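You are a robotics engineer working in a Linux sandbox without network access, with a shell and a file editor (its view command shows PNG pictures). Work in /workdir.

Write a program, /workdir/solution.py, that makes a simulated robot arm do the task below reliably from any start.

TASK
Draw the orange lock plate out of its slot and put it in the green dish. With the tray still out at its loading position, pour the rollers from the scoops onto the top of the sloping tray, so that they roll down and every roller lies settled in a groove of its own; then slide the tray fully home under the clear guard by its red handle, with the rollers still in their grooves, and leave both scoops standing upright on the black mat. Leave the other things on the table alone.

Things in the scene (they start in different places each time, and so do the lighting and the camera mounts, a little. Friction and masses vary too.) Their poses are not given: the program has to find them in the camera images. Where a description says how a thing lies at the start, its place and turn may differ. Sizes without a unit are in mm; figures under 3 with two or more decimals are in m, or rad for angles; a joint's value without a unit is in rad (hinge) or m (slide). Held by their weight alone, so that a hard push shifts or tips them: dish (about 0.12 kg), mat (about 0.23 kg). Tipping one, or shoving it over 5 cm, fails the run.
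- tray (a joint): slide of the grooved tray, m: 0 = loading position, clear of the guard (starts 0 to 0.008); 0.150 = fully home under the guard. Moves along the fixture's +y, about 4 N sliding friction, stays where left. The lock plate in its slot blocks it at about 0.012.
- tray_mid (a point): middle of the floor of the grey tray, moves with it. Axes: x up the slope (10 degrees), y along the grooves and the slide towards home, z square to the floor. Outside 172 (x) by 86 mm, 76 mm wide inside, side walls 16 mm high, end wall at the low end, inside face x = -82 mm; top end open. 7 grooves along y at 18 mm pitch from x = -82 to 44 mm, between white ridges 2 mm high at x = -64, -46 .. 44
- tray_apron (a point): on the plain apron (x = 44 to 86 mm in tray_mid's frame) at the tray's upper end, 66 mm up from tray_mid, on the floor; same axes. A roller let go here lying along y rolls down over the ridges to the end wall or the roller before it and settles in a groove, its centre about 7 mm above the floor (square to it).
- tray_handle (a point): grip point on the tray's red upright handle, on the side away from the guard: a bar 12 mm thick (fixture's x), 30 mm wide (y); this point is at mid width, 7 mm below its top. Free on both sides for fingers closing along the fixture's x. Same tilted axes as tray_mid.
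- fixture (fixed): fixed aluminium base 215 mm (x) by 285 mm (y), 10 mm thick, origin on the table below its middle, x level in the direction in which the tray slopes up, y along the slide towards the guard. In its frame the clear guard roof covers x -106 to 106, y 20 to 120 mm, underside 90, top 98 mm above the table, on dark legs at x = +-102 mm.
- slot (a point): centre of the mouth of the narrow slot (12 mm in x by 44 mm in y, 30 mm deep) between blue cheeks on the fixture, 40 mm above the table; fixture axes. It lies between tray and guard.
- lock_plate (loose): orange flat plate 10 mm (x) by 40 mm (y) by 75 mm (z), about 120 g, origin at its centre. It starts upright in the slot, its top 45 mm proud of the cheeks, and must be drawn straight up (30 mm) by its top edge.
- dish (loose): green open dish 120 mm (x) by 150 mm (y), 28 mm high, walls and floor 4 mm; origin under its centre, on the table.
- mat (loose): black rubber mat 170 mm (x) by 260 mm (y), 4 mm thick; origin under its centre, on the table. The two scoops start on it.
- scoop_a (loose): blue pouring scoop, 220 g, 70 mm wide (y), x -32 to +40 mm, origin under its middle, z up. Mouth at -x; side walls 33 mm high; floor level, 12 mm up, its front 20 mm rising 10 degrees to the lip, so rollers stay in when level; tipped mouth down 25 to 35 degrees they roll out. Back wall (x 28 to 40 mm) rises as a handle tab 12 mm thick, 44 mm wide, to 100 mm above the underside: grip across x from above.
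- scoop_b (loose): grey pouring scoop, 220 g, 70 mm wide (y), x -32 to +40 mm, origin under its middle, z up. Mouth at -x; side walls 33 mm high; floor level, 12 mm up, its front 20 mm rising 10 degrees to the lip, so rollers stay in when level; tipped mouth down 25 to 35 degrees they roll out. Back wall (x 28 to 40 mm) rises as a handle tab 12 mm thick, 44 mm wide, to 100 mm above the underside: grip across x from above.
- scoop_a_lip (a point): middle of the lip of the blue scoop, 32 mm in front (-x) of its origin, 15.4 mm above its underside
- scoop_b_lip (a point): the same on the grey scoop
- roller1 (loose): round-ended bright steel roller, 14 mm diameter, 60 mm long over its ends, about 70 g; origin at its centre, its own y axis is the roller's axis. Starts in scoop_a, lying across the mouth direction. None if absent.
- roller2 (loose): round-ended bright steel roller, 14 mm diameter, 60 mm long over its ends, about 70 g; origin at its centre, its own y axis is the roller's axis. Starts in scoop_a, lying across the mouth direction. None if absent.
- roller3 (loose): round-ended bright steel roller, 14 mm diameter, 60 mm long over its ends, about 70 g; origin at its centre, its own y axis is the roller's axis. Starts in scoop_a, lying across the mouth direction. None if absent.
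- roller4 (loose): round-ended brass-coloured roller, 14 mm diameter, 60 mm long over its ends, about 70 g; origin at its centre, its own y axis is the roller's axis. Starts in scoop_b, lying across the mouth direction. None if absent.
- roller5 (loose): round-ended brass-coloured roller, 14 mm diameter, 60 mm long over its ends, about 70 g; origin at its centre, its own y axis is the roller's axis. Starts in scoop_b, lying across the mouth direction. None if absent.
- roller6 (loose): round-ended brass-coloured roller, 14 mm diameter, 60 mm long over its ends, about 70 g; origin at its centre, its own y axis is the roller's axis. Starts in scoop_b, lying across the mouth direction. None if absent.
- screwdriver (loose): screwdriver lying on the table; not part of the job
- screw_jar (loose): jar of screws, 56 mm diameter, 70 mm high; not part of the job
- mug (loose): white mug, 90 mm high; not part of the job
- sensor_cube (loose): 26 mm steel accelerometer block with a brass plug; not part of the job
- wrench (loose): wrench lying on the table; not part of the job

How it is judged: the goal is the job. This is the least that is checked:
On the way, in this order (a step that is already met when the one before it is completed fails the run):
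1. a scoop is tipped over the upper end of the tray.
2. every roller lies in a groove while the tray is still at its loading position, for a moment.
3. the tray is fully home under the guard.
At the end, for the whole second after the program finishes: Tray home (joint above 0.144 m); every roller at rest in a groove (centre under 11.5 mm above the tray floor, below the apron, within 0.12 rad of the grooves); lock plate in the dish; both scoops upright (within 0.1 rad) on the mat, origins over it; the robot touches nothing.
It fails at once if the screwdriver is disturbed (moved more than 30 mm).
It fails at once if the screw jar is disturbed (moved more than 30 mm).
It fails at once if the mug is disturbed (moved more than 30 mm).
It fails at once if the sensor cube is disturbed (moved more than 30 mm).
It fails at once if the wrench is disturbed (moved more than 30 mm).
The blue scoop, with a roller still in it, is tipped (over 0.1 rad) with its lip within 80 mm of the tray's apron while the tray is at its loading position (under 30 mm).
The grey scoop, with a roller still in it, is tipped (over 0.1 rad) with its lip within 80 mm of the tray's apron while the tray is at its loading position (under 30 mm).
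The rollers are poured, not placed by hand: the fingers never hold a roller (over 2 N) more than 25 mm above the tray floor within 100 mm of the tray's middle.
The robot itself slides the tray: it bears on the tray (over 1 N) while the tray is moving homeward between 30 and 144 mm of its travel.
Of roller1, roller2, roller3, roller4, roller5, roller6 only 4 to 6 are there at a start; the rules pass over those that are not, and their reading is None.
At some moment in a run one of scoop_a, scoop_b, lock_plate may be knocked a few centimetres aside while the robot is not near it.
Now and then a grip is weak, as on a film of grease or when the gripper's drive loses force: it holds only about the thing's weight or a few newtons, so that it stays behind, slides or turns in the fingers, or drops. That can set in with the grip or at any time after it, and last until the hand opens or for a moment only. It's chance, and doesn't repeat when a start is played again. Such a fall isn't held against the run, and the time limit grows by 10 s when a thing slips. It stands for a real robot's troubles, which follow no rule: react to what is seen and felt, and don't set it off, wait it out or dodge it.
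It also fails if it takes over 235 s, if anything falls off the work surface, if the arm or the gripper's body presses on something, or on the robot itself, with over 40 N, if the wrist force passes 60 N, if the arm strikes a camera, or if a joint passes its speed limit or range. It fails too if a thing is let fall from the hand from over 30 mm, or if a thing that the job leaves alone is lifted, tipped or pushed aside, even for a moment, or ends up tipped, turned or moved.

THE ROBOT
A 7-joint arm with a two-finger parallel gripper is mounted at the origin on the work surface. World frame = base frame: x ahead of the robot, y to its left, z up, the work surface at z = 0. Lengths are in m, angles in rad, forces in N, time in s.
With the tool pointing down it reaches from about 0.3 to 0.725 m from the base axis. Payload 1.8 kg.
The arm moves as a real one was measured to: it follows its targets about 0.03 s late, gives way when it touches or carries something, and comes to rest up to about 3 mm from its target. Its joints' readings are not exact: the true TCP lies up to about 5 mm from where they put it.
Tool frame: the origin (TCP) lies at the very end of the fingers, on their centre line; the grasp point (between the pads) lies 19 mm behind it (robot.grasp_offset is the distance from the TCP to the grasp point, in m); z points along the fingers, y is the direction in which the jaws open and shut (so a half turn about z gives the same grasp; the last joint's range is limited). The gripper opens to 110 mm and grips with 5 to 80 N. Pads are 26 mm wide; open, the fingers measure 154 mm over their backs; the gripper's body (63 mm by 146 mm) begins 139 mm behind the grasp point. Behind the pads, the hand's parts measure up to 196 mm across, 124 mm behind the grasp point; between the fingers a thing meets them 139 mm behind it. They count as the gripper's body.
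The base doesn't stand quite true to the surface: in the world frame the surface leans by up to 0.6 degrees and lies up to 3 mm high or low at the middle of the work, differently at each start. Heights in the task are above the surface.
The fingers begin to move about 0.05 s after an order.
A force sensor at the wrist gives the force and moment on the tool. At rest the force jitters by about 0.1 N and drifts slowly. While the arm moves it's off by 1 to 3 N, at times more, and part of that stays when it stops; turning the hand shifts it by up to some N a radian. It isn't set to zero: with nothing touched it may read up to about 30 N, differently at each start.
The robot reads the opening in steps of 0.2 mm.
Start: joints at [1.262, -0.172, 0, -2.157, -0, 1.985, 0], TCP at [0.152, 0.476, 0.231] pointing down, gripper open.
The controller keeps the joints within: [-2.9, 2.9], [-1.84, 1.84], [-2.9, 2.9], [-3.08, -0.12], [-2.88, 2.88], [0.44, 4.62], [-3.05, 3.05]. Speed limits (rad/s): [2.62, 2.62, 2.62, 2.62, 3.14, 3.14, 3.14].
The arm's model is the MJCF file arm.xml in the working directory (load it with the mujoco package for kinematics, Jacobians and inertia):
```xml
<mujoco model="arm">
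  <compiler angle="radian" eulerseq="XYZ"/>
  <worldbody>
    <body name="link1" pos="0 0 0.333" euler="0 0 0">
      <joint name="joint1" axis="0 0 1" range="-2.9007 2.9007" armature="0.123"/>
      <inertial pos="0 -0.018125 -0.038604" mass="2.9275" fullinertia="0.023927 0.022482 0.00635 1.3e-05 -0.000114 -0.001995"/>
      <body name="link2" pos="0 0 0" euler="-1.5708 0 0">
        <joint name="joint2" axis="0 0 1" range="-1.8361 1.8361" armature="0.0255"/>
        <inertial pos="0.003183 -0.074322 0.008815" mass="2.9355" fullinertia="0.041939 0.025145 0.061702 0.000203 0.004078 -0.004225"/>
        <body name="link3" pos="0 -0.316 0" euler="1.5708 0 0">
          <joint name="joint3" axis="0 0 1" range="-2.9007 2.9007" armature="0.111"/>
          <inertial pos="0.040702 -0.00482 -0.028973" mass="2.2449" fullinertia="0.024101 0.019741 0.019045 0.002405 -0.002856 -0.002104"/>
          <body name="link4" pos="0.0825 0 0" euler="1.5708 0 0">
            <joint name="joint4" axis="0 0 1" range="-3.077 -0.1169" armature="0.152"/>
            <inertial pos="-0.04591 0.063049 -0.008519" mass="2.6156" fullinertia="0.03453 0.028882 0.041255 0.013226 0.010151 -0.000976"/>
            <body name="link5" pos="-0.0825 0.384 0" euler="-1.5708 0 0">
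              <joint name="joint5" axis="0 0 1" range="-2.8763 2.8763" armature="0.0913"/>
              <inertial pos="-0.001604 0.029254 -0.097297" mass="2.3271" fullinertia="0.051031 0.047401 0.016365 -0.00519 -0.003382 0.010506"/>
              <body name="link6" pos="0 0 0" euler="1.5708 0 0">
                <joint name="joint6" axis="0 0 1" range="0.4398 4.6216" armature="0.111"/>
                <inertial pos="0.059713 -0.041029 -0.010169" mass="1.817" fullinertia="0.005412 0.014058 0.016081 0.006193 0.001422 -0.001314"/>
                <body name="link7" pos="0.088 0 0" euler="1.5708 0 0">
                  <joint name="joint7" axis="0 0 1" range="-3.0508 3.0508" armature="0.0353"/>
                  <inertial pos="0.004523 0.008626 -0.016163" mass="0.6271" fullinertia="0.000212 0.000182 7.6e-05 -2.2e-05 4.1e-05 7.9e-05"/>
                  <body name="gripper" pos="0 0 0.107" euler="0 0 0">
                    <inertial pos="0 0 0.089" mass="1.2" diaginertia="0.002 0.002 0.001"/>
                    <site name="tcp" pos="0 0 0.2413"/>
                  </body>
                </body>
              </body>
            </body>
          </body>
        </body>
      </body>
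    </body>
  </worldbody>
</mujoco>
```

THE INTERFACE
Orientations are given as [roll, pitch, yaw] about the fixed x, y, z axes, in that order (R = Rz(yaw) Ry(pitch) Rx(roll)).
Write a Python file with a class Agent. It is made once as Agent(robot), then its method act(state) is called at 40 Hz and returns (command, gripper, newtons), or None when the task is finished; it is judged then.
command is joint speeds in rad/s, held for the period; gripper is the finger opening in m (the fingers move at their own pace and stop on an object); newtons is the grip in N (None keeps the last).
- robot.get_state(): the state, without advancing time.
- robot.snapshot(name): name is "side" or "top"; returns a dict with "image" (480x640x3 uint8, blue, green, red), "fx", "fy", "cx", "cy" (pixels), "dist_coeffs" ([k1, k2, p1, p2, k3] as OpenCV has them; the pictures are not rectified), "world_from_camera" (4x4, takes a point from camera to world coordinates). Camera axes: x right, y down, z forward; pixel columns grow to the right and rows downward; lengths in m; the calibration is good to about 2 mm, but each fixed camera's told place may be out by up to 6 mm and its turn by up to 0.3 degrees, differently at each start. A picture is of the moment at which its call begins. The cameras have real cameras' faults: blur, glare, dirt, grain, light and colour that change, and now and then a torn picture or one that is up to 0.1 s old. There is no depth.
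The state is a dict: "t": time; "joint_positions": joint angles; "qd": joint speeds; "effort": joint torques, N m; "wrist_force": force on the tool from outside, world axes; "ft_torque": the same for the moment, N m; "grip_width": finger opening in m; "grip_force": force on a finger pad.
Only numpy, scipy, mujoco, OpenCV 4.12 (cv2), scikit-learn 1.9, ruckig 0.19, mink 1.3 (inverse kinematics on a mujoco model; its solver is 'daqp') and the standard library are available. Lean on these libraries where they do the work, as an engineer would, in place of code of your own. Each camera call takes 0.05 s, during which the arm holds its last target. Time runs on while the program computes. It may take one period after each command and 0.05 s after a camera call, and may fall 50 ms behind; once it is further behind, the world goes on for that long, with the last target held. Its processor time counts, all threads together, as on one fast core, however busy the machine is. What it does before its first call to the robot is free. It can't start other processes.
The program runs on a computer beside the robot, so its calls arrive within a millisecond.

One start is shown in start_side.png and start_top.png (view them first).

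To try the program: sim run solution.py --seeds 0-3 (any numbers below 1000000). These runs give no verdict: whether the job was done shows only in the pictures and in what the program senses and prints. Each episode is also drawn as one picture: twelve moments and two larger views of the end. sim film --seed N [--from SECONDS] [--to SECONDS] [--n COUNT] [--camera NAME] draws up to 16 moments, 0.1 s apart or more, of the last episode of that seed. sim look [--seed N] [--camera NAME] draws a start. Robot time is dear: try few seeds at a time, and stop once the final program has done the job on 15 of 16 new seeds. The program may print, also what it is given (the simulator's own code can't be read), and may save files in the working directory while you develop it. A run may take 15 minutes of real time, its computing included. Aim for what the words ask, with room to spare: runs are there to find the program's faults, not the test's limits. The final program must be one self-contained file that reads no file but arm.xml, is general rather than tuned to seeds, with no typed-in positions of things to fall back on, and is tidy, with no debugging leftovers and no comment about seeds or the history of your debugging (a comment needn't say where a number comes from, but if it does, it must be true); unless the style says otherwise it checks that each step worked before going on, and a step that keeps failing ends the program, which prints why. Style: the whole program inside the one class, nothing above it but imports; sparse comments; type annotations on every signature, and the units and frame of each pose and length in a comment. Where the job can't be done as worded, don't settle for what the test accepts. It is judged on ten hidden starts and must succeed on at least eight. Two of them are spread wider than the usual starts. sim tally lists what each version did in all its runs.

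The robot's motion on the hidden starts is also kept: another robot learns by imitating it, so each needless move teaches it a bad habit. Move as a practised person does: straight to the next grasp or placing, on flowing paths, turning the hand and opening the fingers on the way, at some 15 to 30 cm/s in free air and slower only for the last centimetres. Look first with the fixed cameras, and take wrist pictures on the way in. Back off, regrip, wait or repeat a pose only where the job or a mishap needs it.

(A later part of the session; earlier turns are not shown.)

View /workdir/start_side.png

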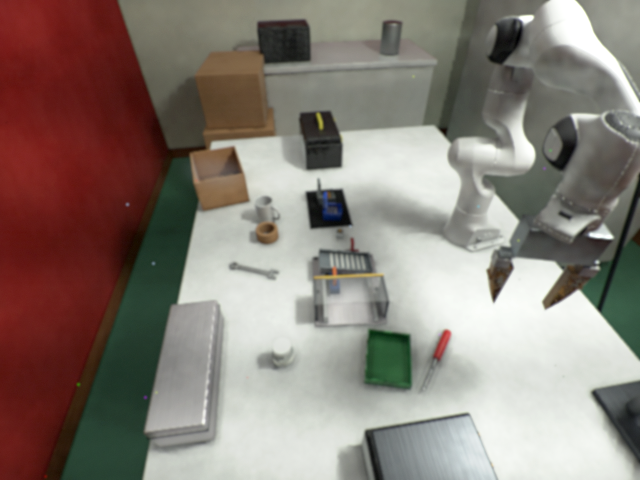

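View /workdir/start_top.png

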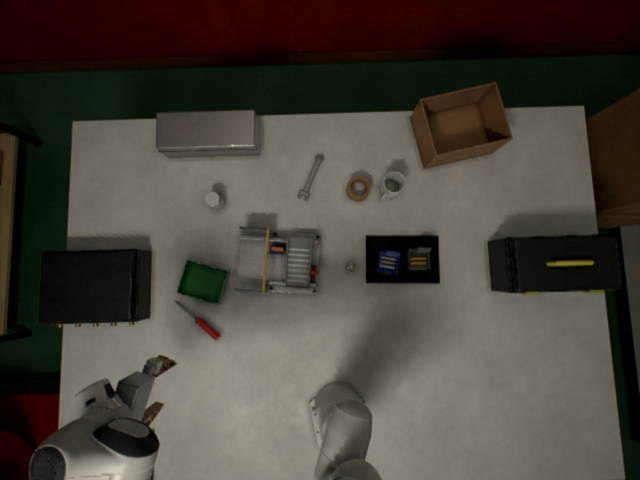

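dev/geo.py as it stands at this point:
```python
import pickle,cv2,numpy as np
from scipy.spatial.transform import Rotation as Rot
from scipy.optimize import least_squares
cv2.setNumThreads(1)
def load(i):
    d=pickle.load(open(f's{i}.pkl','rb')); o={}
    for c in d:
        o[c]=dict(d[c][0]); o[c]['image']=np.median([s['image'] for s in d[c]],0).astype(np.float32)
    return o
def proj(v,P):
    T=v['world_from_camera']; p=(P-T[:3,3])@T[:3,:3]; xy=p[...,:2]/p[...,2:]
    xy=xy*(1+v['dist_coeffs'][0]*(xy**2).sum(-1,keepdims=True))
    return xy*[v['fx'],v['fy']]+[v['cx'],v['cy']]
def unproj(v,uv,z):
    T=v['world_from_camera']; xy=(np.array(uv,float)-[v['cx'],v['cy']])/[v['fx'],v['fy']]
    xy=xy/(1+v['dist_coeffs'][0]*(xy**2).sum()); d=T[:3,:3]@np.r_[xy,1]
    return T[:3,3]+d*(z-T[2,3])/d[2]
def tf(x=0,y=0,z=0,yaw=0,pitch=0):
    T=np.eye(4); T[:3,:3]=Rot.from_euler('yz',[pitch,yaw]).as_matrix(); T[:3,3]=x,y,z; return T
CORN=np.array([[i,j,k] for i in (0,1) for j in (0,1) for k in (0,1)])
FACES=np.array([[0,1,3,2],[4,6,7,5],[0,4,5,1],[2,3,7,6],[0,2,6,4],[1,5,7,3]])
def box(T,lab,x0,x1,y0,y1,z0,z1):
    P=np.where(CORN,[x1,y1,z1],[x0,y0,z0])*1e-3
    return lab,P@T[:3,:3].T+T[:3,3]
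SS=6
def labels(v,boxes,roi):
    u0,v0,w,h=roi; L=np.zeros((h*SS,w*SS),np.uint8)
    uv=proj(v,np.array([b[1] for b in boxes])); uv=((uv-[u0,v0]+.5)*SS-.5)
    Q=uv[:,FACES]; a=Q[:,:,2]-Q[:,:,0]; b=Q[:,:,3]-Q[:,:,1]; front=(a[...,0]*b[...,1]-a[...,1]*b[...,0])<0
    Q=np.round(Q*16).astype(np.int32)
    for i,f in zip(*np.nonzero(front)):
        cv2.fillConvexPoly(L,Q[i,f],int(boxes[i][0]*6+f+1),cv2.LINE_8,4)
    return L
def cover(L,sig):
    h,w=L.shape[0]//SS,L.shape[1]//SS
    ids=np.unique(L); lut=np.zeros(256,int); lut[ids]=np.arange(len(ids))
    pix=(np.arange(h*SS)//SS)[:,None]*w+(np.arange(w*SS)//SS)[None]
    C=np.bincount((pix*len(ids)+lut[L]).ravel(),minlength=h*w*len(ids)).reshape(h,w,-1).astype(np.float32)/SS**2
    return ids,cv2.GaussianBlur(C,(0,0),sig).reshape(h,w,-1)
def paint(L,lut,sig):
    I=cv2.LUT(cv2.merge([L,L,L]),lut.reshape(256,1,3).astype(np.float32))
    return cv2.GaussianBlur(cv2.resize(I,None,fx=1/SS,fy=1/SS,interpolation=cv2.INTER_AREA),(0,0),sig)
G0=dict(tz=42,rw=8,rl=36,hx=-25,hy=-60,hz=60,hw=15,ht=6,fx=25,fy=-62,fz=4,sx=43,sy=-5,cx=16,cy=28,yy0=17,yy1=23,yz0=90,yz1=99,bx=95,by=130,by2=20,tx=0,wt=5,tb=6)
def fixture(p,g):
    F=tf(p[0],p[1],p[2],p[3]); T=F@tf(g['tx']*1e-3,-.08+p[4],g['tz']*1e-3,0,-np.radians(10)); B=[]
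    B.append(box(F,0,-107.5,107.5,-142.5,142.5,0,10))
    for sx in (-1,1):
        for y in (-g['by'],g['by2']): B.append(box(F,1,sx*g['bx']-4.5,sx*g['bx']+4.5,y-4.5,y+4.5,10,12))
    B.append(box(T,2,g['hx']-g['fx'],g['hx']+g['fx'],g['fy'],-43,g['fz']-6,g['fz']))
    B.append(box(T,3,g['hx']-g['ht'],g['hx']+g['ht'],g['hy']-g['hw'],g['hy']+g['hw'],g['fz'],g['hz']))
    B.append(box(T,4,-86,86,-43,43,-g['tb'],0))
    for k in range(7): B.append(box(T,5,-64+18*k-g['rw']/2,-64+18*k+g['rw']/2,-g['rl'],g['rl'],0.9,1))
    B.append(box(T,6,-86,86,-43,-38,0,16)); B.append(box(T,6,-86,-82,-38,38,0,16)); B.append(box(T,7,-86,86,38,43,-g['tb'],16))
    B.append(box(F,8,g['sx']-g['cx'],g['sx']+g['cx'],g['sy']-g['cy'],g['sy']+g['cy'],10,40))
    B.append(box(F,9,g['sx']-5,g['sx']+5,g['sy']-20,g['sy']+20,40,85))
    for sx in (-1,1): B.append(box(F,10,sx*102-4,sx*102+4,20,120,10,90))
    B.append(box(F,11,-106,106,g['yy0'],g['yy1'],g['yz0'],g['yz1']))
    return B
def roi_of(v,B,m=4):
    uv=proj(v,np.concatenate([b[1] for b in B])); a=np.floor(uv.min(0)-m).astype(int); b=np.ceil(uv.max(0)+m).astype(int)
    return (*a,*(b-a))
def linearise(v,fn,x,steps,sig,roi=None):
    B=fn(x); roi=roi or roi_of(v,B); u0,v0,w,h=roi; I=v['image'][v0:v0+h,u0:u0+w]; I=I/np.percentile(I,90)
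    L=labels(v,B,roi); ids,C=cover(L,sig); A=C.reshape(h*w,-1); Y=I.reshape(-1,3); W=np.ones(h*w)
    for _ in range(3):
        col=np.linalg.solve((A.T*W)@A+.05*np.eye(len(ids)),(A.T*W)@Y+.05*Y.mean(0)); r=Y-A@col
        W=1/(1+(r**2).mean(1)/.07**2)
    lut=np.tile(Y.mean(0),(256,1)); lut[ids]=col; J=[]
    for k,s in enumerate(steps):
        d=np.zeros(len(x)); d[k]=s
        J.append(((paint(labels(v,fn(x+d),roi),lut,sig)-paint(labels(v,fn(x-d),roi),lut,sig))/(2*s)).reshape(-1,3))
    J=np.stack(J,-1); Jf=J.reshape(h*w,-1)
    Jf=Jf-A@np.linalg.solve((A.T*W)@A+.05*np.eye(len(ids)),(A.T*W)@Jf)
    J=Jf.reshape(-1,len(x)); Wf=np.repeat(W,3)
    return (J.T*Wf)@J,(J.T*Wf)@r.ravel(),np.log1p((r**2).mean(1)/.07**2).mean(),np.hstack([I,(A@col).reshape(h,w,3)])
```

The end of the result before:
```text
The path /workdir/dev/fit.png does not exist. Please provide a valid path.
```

```bash
cd /workdir/dev; sed -i "s/astype(np.int32)$/astype(np.int32,order='C')/" geo.py; time OMP_NUM_THREADS=1 python fitg.py | tail -21
```

View /workdir/dev/fit.png

```text
2 side [ 0.5111  0.0513  0.     -0.1673  0.004 ] 0.2053
1.1937 {'tz': 44.5, 'rw': 6.7, 'rl': 36.8, 'hx': -25.7, 'hy': -59.4, 'hz': 59.9, 'hw': 15.5, 'ht': 6.9, 'fx': 26.6, 'fy': -65.0, 'fz': 6.3, 'sx': 42.7, 'sy': -4.7, 'cx': 18.6, 'cy': 28.8, 'yy0': 19.0, 'yy1': 26.0, 'yz0': 88.1, 'yz1': 100.2, 'bx': 94.4, 'by': 128.1, 'by2': 21.2, 'tx': 0.4, 'wt': 5.0, 'tb': 9.0}
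1.0874 {'tz': 47.3, 'rw': 5.4, 'rl': 37.2, 'hx': -25.7, 'hy': -58.9, 'hz': 61.4, 'hw': 16.1, 'ht': 7.5, 'fx': 29.8, 'fy': -65.5, 'fz': 10.3, 'sx': 42.3, 'sy': -5.5, 'cx': 24.3, 'cy': 30.3, 'yy0': 22.9, 'yy1': 31.8, 'yz0': 86.1, 'yz1': 100.0, 'bx': 92.6, 'by': 126.8, 'by2': 20.6, 'tx': 0.7, 'wt': 5.0, 'tb': 18.0}
1.0698 {'tz': 46.2, 'rw': 5.4, 'rl': 35.0, 'hx': -25.5, 'hy': -59.1, 'hz': 64.5, 'hw': 16.4, 'ht': 8.0, 'fx': 33.3, 'fy': -65.4, 'fz': 13.2, 'sx': 41.8, 'sy': -3.4, 'cx': 26.1, 'cy': 30.1, 'yy0': 24.8, 'yy1': 34.2, 'yz0': 82.9, 'yz1': 99.7, 'bx': 91.7, 'by': 127.6, 'by2': 19.8, 'tx': 0.8, 'wt': 5.0, 'tb': 27.0}
1.0597 {'tz': 44.3, 'rw': 5.6, 'rl': 32.6, 'hx': -25.1, 'hy': -58.6, 'hz': 68.9, 'hw': 16.0, 'ht': 8.7, 'fx': 37.9, 'fy': -64.7, 'fz': 15.0, 'sx': 41.6, 'sy': -2.4, 'cx': 26.7, 'cy': 30.7, 'yy0': 25.5, 'yy1': 35.1, 'yz0': 81.1, 'yz1': 98.3, 'bx': 91.6, 'by': 129.3, 'by2': 19.0, 'tx': 1.0, 'wt': 5.0, 'tb': 32.6}
1.0531 {'tz': 42.6, 'rw': 5.8, 'rl': 31.1, 'hx': -25.3, 'hy': -58.1, 'hz': 72.4, 'hw': 15.6, 'ht': 10.1, 'fx': 43.9, 'fy': -64.3, 'fz': 17.2, 'sx': 41.4, 'sy': -1.6, 'cx': 27.2, 'cy': 31.4, 'yy0': 26.2, 'yy1': 35.6, 'yz0': 80.6, 'yz1': 97.4, 'bx': 91.9, 'by': 130.6, 'by2': 18.9, 'tx': 1.1, 'wt': 5.0, 'tb': 35.5}
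1.0484 {'tz': 42.0, 'rw': 5.6, 'rl': 30.5, 'hx': -25.2, 'hy': -57.5, 'hz': 76.4, 'hw': 16.2, 'ht': 11.5, 'fx': 48.9, 'fy': -65.2, 'fz': 19.7, 'sx': 41.4, 'sy': -1.1, 'cx': 27.5, 'cy': 31.4, 'yy0': 26.6, 'yy1': 35.8, 'yz0': 81.4, 'yz1': 97.2, 'bx': 92.0, 'by': 131.4, 'by2': 18.8, 'tx': 1.3, 'wt': 5.0, 'tb': 37.4}
1.0505 {'tz': 42.2, 'rw': 5.6, 'rl': 30.3, 'hx': -25.1, 'hy': -57.2, 'hz': 79.6, 'hw': 17.3, 'ht': 12.9, 'fx': 53.5, 'fy': -66.9, 'fz': 19.8, 'sx': 41.3, 'sy': -1.0, 'cx': 27.8, 'cy': 31.4, 'yy0': 26.7, 'yy1': 35.6, 'yz0': 82.7, 'yz1': 97.4, 'bx': 92.1, 'by': 131.9, 'by2': 18.5, 'tx': 1.4, 'wt': 5.0, 'tb': 38.5}
1.0521 {'tz': 42.0, 'rw': 5.6, 'rl': 30.3, 'hx': -24.9, 'hy': -57.1, 'hz': 82.7, 'hw': 18.2, 'ht': 14.5, 'fx': 58.0, 'fy': -68.5, 'fz': 19.7, 'sx': 41.4, 'sy': -1.1, 'cx': 28.0, 'cy': 31.6, 'yy0': 26.7, 'yy1': 35.4, 'yz0': 83.8, 'yz1': 97.3, 'bx': 92.2, 'by': 132.2, 'by2': 18.3, 'tx': 1.4, 'wt': 5.0, 'tb': 39.4}
[[ 6.654e-01  1.685e-01  4.600e-03 -2.091e-01  6.100e-03]
 [ 6.598e-01  1.739e-01  4.000e-03 -2.143e-01  6.200e-03]
 [ 5.184e-01  7.830e-02  3.900e-03  4.110e-02 -1.300e-03]
 [ 5.174e-01  8.730e-02  2.800e-03  3.930e-02 -1.500e-03]
 [ 5.300e-01  1.032e-01  2.200e-03 -1.039e-01  2.000e-04]
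 [ 5.329e-01  1.059e-01  4.000e-04 -1.030e-01  2.000e-04]
 [ 5.117e-01 -1.880e-02  7.900e-03 -9.290e-02  5.700e-03]
 [ 5.157e-01 -1.090e-02  4.500e-03 -9.380e-02  5.500e-03]
 [ 5.333e-01  2.110e-02  3.400e-03 -1.579e-01  1.900e-03]
 [ 5.336e-01  3.060e-02  2.000e-03 -1.462e-01  1.700e-03]
 [ 5.054e-01  2.870e-02  8.600e-03 -1.646e-01  1.400e-03]
 [ 5.087e-01  3.070e-02 -9.100e-03 -1.644e-01  1.700e-03]]

real	0m17.907s
user	0m44.104s
sys	0m5.121s
```

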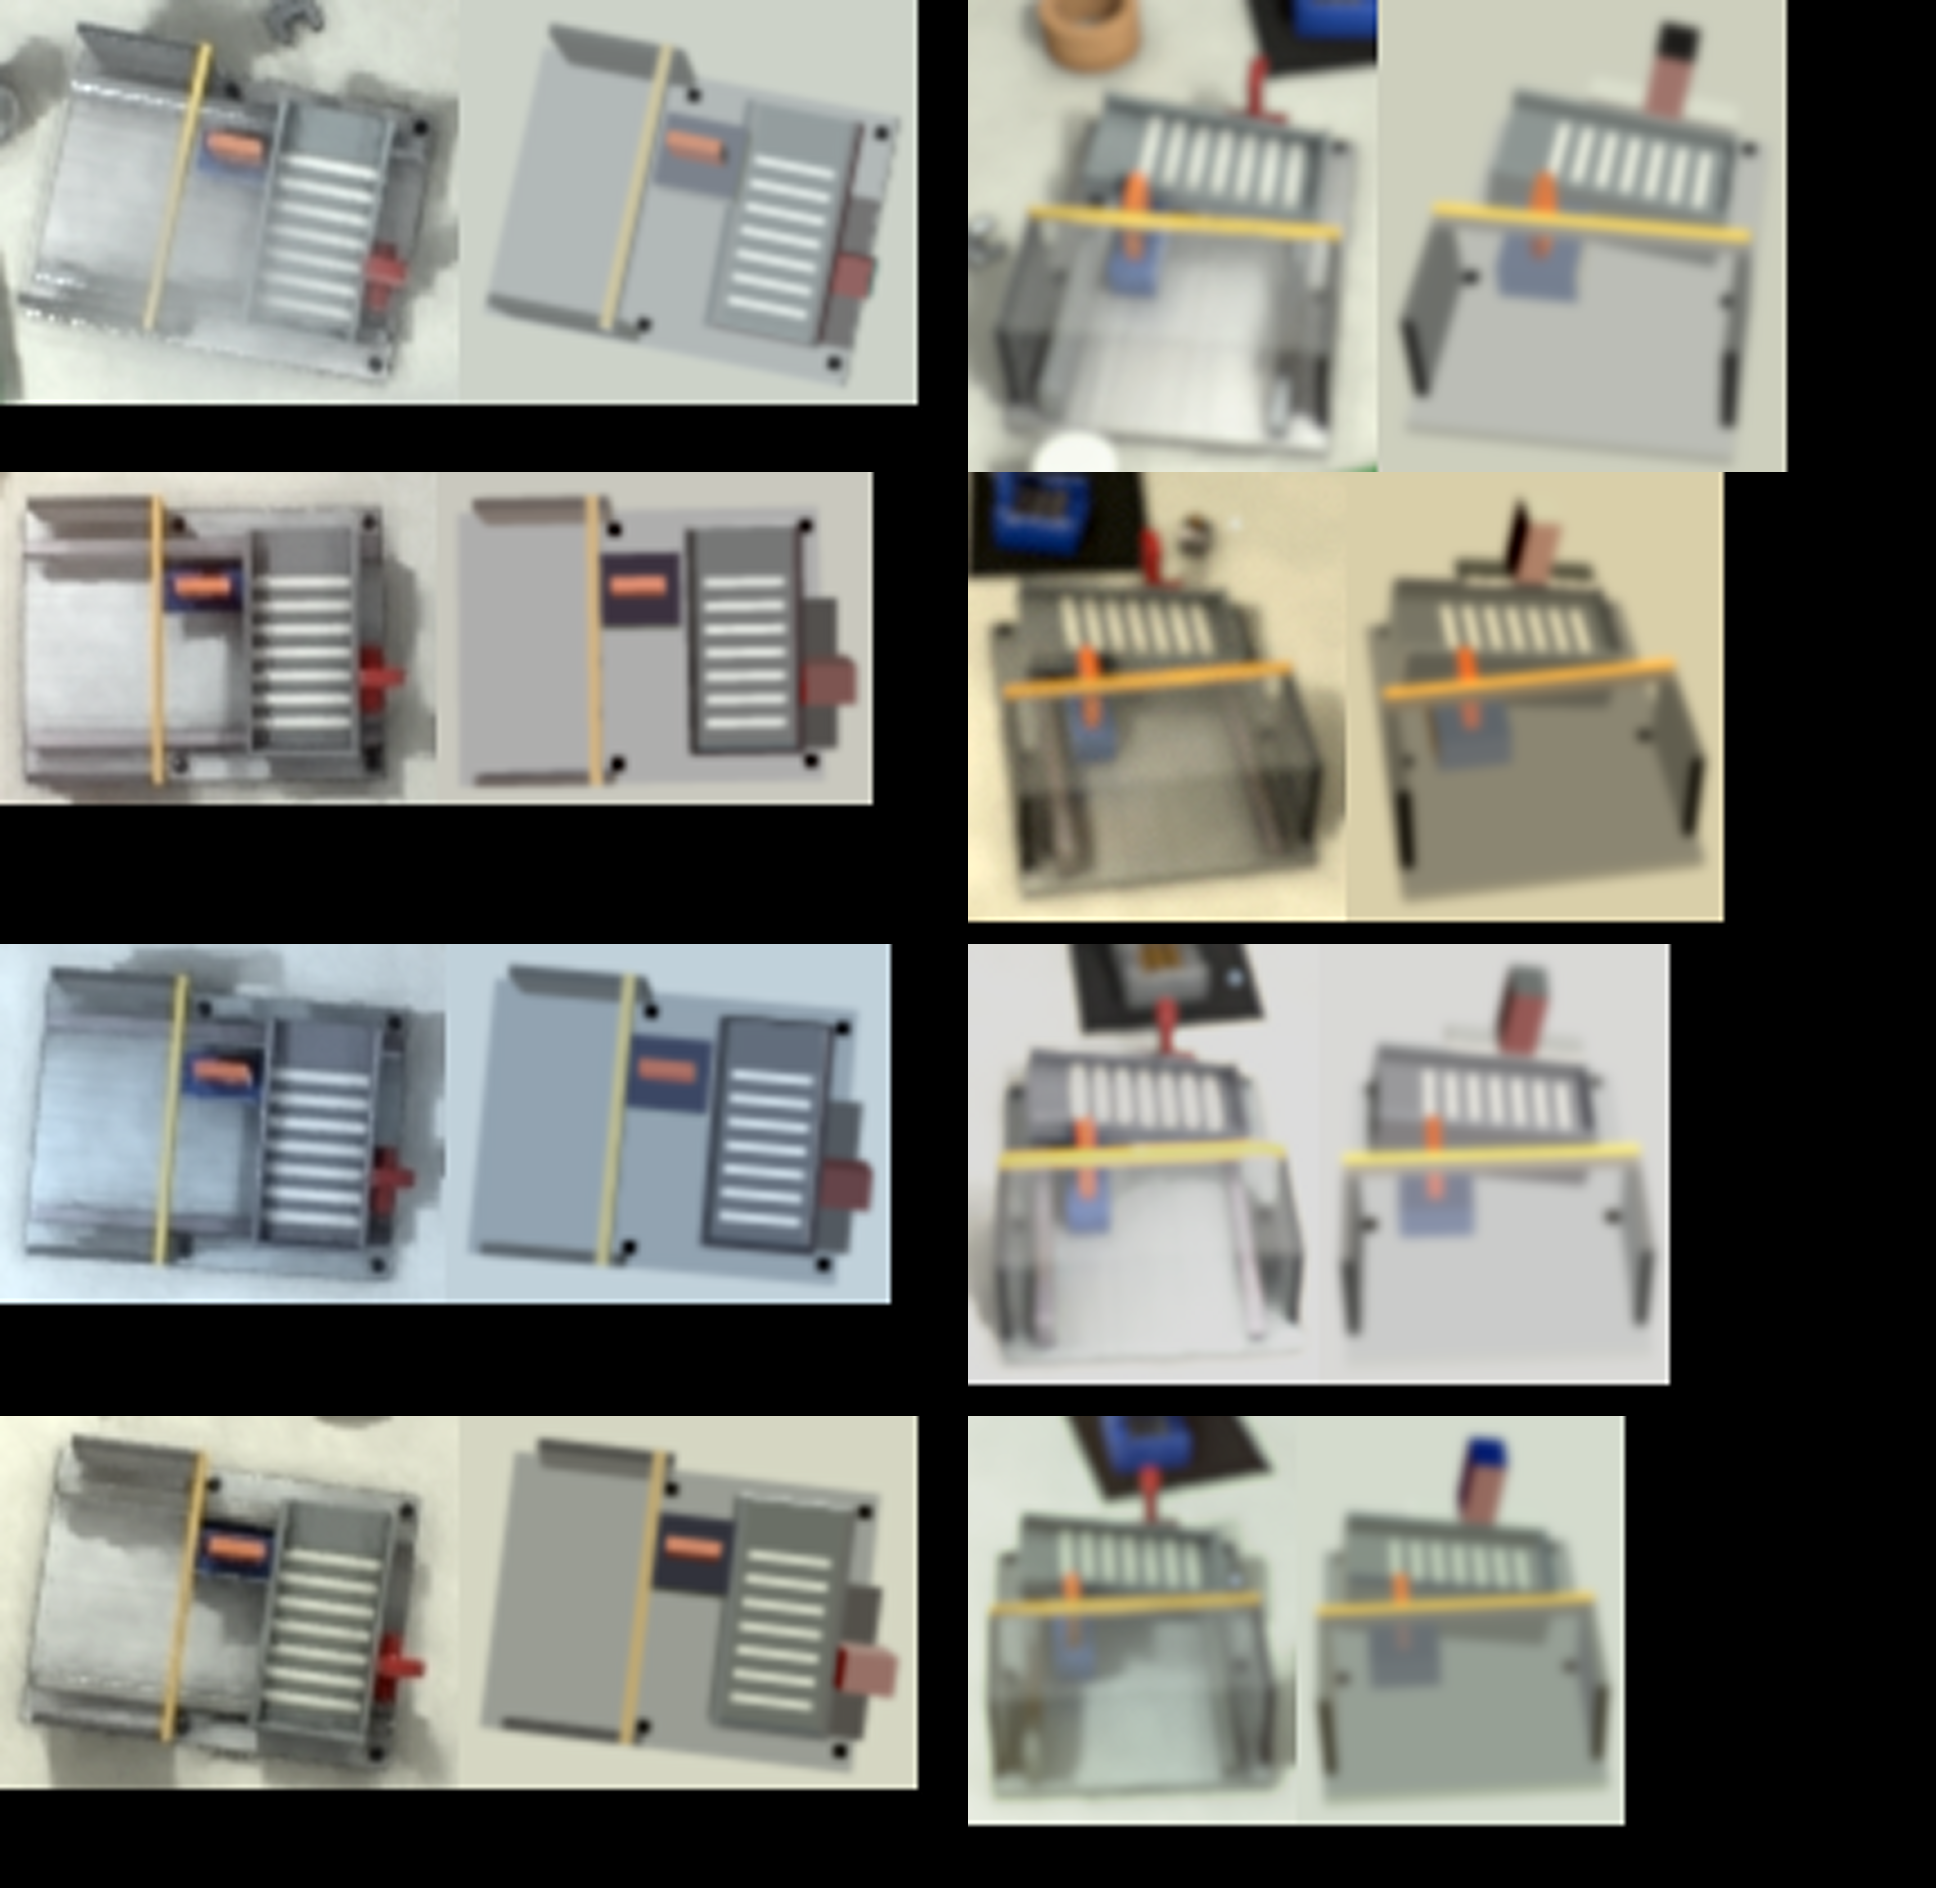

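```bash
cd /workdir/dev; python - <<'E'
s=open('geo.py').read()
s=s[:s.index('G0=dict')]+'''
G0=dict(ty=-88,tz=44,rw=6,rl=37,hx=-25,hy=-59,hz=62,hw=15,ht=6,fx=25,fy=-62,fz=4,sx=42,sy=-13,cx=16,cy=28,yw=3,yz0=88,yz1=100,bx=93,by=138,by2=10,tx=0)
def fixture(p,g):
    F=tf(p[0],p[1],p[2],p[3]); T=F@tf(g['tx']*1e-3,g['ty']*1e-3+p[4],g['tz']*1e-3,0,-np.radians(10)); B=[]
    B.append(box(F,0,-107.5,107.5,-152.5,132.5,0,10))
    for sx in (-1,1):
        for y in (-g['by'],g['by2']): B.append(box(F,1,sx*g['bx']-4.5,sx*g['bx']+4.5,y-4.5,y+4.5,10,12))
    B.append(box(T,2,g['hx']-g['fx'],g['hx']+g['fx'],g['fy'],-43,g['fz']-6,g['fz']))
    B.append(box(T,3,g['hx']-g['ht'],g['hx']+g['ht'],g['hy']-g['hw'],g['hy']+g['hw'],g['fz'],g['hz']))
    B.append(box(T,4,-86,86,-43,43,-6,0))
    for k in range(7): B.append(box(T,5,-64+18*k-g['rw']/2,-64+18*k+g['rw']/2,-g['rl'],g['rl'],0.9,1))
    B.append(box(T,6,-86,86,-43,-38,0,16)); B.append(box(T,6,-86,-82,-38,38,0,16)); B.append(box(T,7,-86,86,38,43,-6,16))
    B.append(box(F,8,g['sx']-g['cx'],g['sx']+g['cx'],g['sy']-g['cy'],g['sy']+g['cy'],10,40))
    B.append(box(F,9,g['sx']-5,g['sx']+5,g['sy']-20,g['sy']+20,40,85))
    for sx in (-1,1): B.append(box(F,10,sx*102-4,sx*102+4,20,120,10,90))
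    B.append(box(F,11,-106,106,20-g['yw'],20+g['yw'],g['yz0'],g['yz1']))
    return B
def roi_of(v,B,m=6):
    uv=proj(v,np.concatenate([b[1] for b in B])); a=np.floor(uv.min(0)-m).astype(int); b=np.ceil(uv.max(0)+m).astype(int)
    return (*a,*(b-a))
MIX=np.array([[.33,.33,.33],[0,-1.2,1.2],[-1,.5,.5]],np.float32).T
def hp(I): return I-cv2.GaussianBlur(I,(0,0),2.).reshape(I.shape)
def linearise(v,fn,x,steps,sig,roi=None):
    B=fn(x); roi=roi or roi_of(v,B); u0,v0,w,h=roi; I=v['image'][v0:v0+h,u0:u0+w]; I=I/np.percentile(I,80,axis=(0,1)).astype(np.float32)
    L=labels(v,B,roi); ids,C=cover(L,sig); A=hp(C).reshape(h*w,-1); Y=hp(I@MIX).reshape(-1,3)
    part=(ids-1)//6; M=(C[...,(ids>0)&(part!=0)&(part!=10)].sum(-1)>.02).ravel()*1.
    W=np.tile(M[:,None],3); col=np.zeros((len(ids),3))
    for _ in range(3):
        for c in range(3): col[:,c]=np.linalg.solve((A.T*W[:,c])@A+.01*np.eye(len(ids)),(A.T*W[:,c])@Y[:,c])
        r=Y-A@col; W=M[:,None]/(1+r**2/.05**2)
    lut=np.zeros((256,3)); lut[ids]=col; J=[]
    for k,s in enumerate(steps):
        d=np.zeros(len(x)); d[k]=s
        J.append((hp(paint(labels(v,fn(x+d),roi),lut,sig)-paint(labels(v,fn(x-d),roi),lut,sig))/(2*s)).reshape(-1,3))
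    J=np.stack(J,-1).reshape(-1,len(x)); Wf=W.ravel()
    return (J.T*Wf)@J,(J.T*Wf)@r.ravel(),np.log1p(r[M>0]**2/.05**2).mean(),np.hstack([Y.reshape(h,w,3),(A@col).reshape(h,w,3)])@np.linalg.inv(MIX)*2+.5
'''
open('geo.py','w').write(s)
E
time OMP_NUM_THREADS=1 python fitg.py | tail -20
```

View /workdir/dev/fit.png

```text
0.2078 {'ty': -88.3, 'tz': 43.2, 'rw': 6.1, 'rl': 36.4, 'hx': -25.3, 'hy': -58.7, 'hz': 61.5, 'hw': 14.5, 'ht': 4.5, 'fx': 25.1, 'fy': -61.4, 'fz': 4.7, 'sx': 41.4, 'sy': -12.9, 'cx': 15.9, 'cy': 28.2, 'yw': 3.1, 'yz0': 89.0, 'yz1': 98.9, 'bx': 93.6, 'by': 139.7, 'by2': 9.5, 'tx': 0.4}
0.1482 {'ty': -89.4, 'tz': 42.9, 'rw': 6.4, 'rl': 35.9, 'hx': -25.7, 'hy': -58.9, 'hz': 59.9, 'hw': 13.6, 'ht': 3.3, 'fx': 25.2, 'fy': -60.3, 'fz': 6.4, 'sx': 40.8, 'sy': -12.7, 'cx': 15.9, 'cy': 28.4, 'yw': 3.9, 'yz0': 89.8, 'yz1': 98.6, 'bx': 94.4, 'by': 142.5, 'by2': 8.2, 'tx': 0.4}
0.1447 {'ty': -89.8, 'tz': 42.7, 'rw': 6.6, 'rl': 35.6, 'hx': -25.9, 'hy': -58.9, 'hz': 58.4, 'hw': 13.4, 'ht': 3.3, 'fx': 25.4, 'fy': -59.8, 'fz': 7.8, 'sx': 40.6, 'sy': -12.6, 'cx': 16.1, 'cy': 28.6, 'yw': 4.4, 'yz0': 90.4, 'yz1': 98.3, 'bx': 94.5, 'by': 142.8, 'by2': 7.9, 'tx': 0.4}
0.1439 {'ty': -90.0, 'tz': 42.9, 'rw': 6.6, 'rl': 35.4, 'hx': -25.9, 'hy': -58.7, 'hz': 57.6, 'hw': 13.4, 'ht': 3.3, 'fx': 25.6, 'fy': -59.4, 'fz': 9.0, 'sx': 40.6, 'sy': -12.6, 'cx': 16.1, 'cy': 28.6, 'yw': 4.6, 'yz0': 91.0, 'yz1': 98.5, 'bx': 94.6, 'by': 142.9, 'by2': 7.9, 'tx': 0.3}
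0.1435 {'ty': -90.1, 'tz': 42.8, 'rw': 6.7, 'rl': 35.3, 'hx': -25.9, 'hy': -58.6, 'hz': 56.4, 'hw': 13.3, 'ht': 3.4, 'fx': 25.7, 'fy': -59.2, 'fz': 10.0, 'sx': 40.5, 'sy': -12.6, 'cx': 16.2, 'cy': 28.7, 'yw': 4.7, 'yz0': 91.2, 'yz1': 98.4, 'bx': 94.5, 'by': 142.9, 'by2': 7.9, 'tx': 0.3}
0.1434 {'ty': -90.2, 'tz': 42.9, 'rw': 6.7, 'rl': 35.2, 'hx': -25.8, 'hy': -58.6, 'hz': 55.1, 'hw': 13.4, 'ht': 3.4, 'fx': 25.7, 'fy': -59.0, 'fz': 10.8, 'sx': 40.5, 'sy': -12.6, 'cx': 16.2, 'cy': 28.7, 'yw': 4.7, 'yz0': 91.7, 'yz1': 98.6, 'bx': 94.6, 'by': 142.9, 'by2': 7.8, 'tx': 0.3}
0.1431 {'ty': -90.2, 'tz': 43.0, 'rw': 6.7, 'rl': 35.2, 'hx': -25.7, 'hy': -58.6, 'hz': 54.0, 'hw': 13.4, 'ht': 3.5, 'fx': 25.7, 'fy': -58.9, 'fz': 11.4, 'sx': 40.6, 'sy': -12.7, 'cx': 16.3, 'cy': 28.7, 'yw': 4.8, 'yz0': 92.0, 'yz1': 98.7, 'bx': 94.6, 'by': 142.9, 'by2': 7.9, 'tx': 0.4}
0.1429 {'ty': -90.2, 'tz': 42.9, 'rw': 6.6, 'rl': 35.2, 'hx': -25.6, 'hy': -58.6, 'hz': 53.0, 'hw': 13.4, 'ht': 3.6, 'fx': 25.6, 'fy': -58.9, 'fz': 11.8, 'sx': 40.6, 'sy': -12.7, 'cx': 16.3, 'cy': 28.7, 'yw': 4.7, 'yz0': 92.1, 'yz1': 98.8, 'bx': 94.6, 'by': 142.9, 'by2': 7.9, 'tx': 0.4}
[[ 6.684e-01  1.805e-01  4.000e-04 -1.994e-01  6.000e-03]
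 [ 6.607e-01  1.822e-01  0.000e+00 -1.890e-01  6.000e-03]
 [ 5.198e-01  9.000e-02  5.000e-04  3.320e-02  2.500e-03]
 [ 5.191e-01  9.500e-02 -5.000e-04  2.250e-02  2.400e-03]
 [ 5.310e-01  1.141e-01 -2.000e-04 -9.260e-02  2.200e-03]
 [ 5.324e-01  1.147e-01 -1.200e-03 -8.280e-02  2.200e-03]
 [ 5.157e-01 -8.500e-03 -5.000e-04 -1.087e-01  3.600e-03]
 [ 5.179e-01 -5.700e-03 -5.000e-04 -1.021e-01  3.600e-03]
 [ 5.349e-01  3.100e-02  1.000e-04 -1.471e-01  4.600e-03]
 [ 5.339e-01  3.870e-02 -4.000e-04 -1.352e-01  4.600e-03]
 [ 5.085e-01  3.950e-02 -2.000e-04 -1.637e-01  5.100e-03]
 [ 5.123e-01  4.930e-02 -1.300e-03 -1.646e-01  5.100e-03]]

real	0m22.359s
user	0m47.886s
sys	0m11.831s
```

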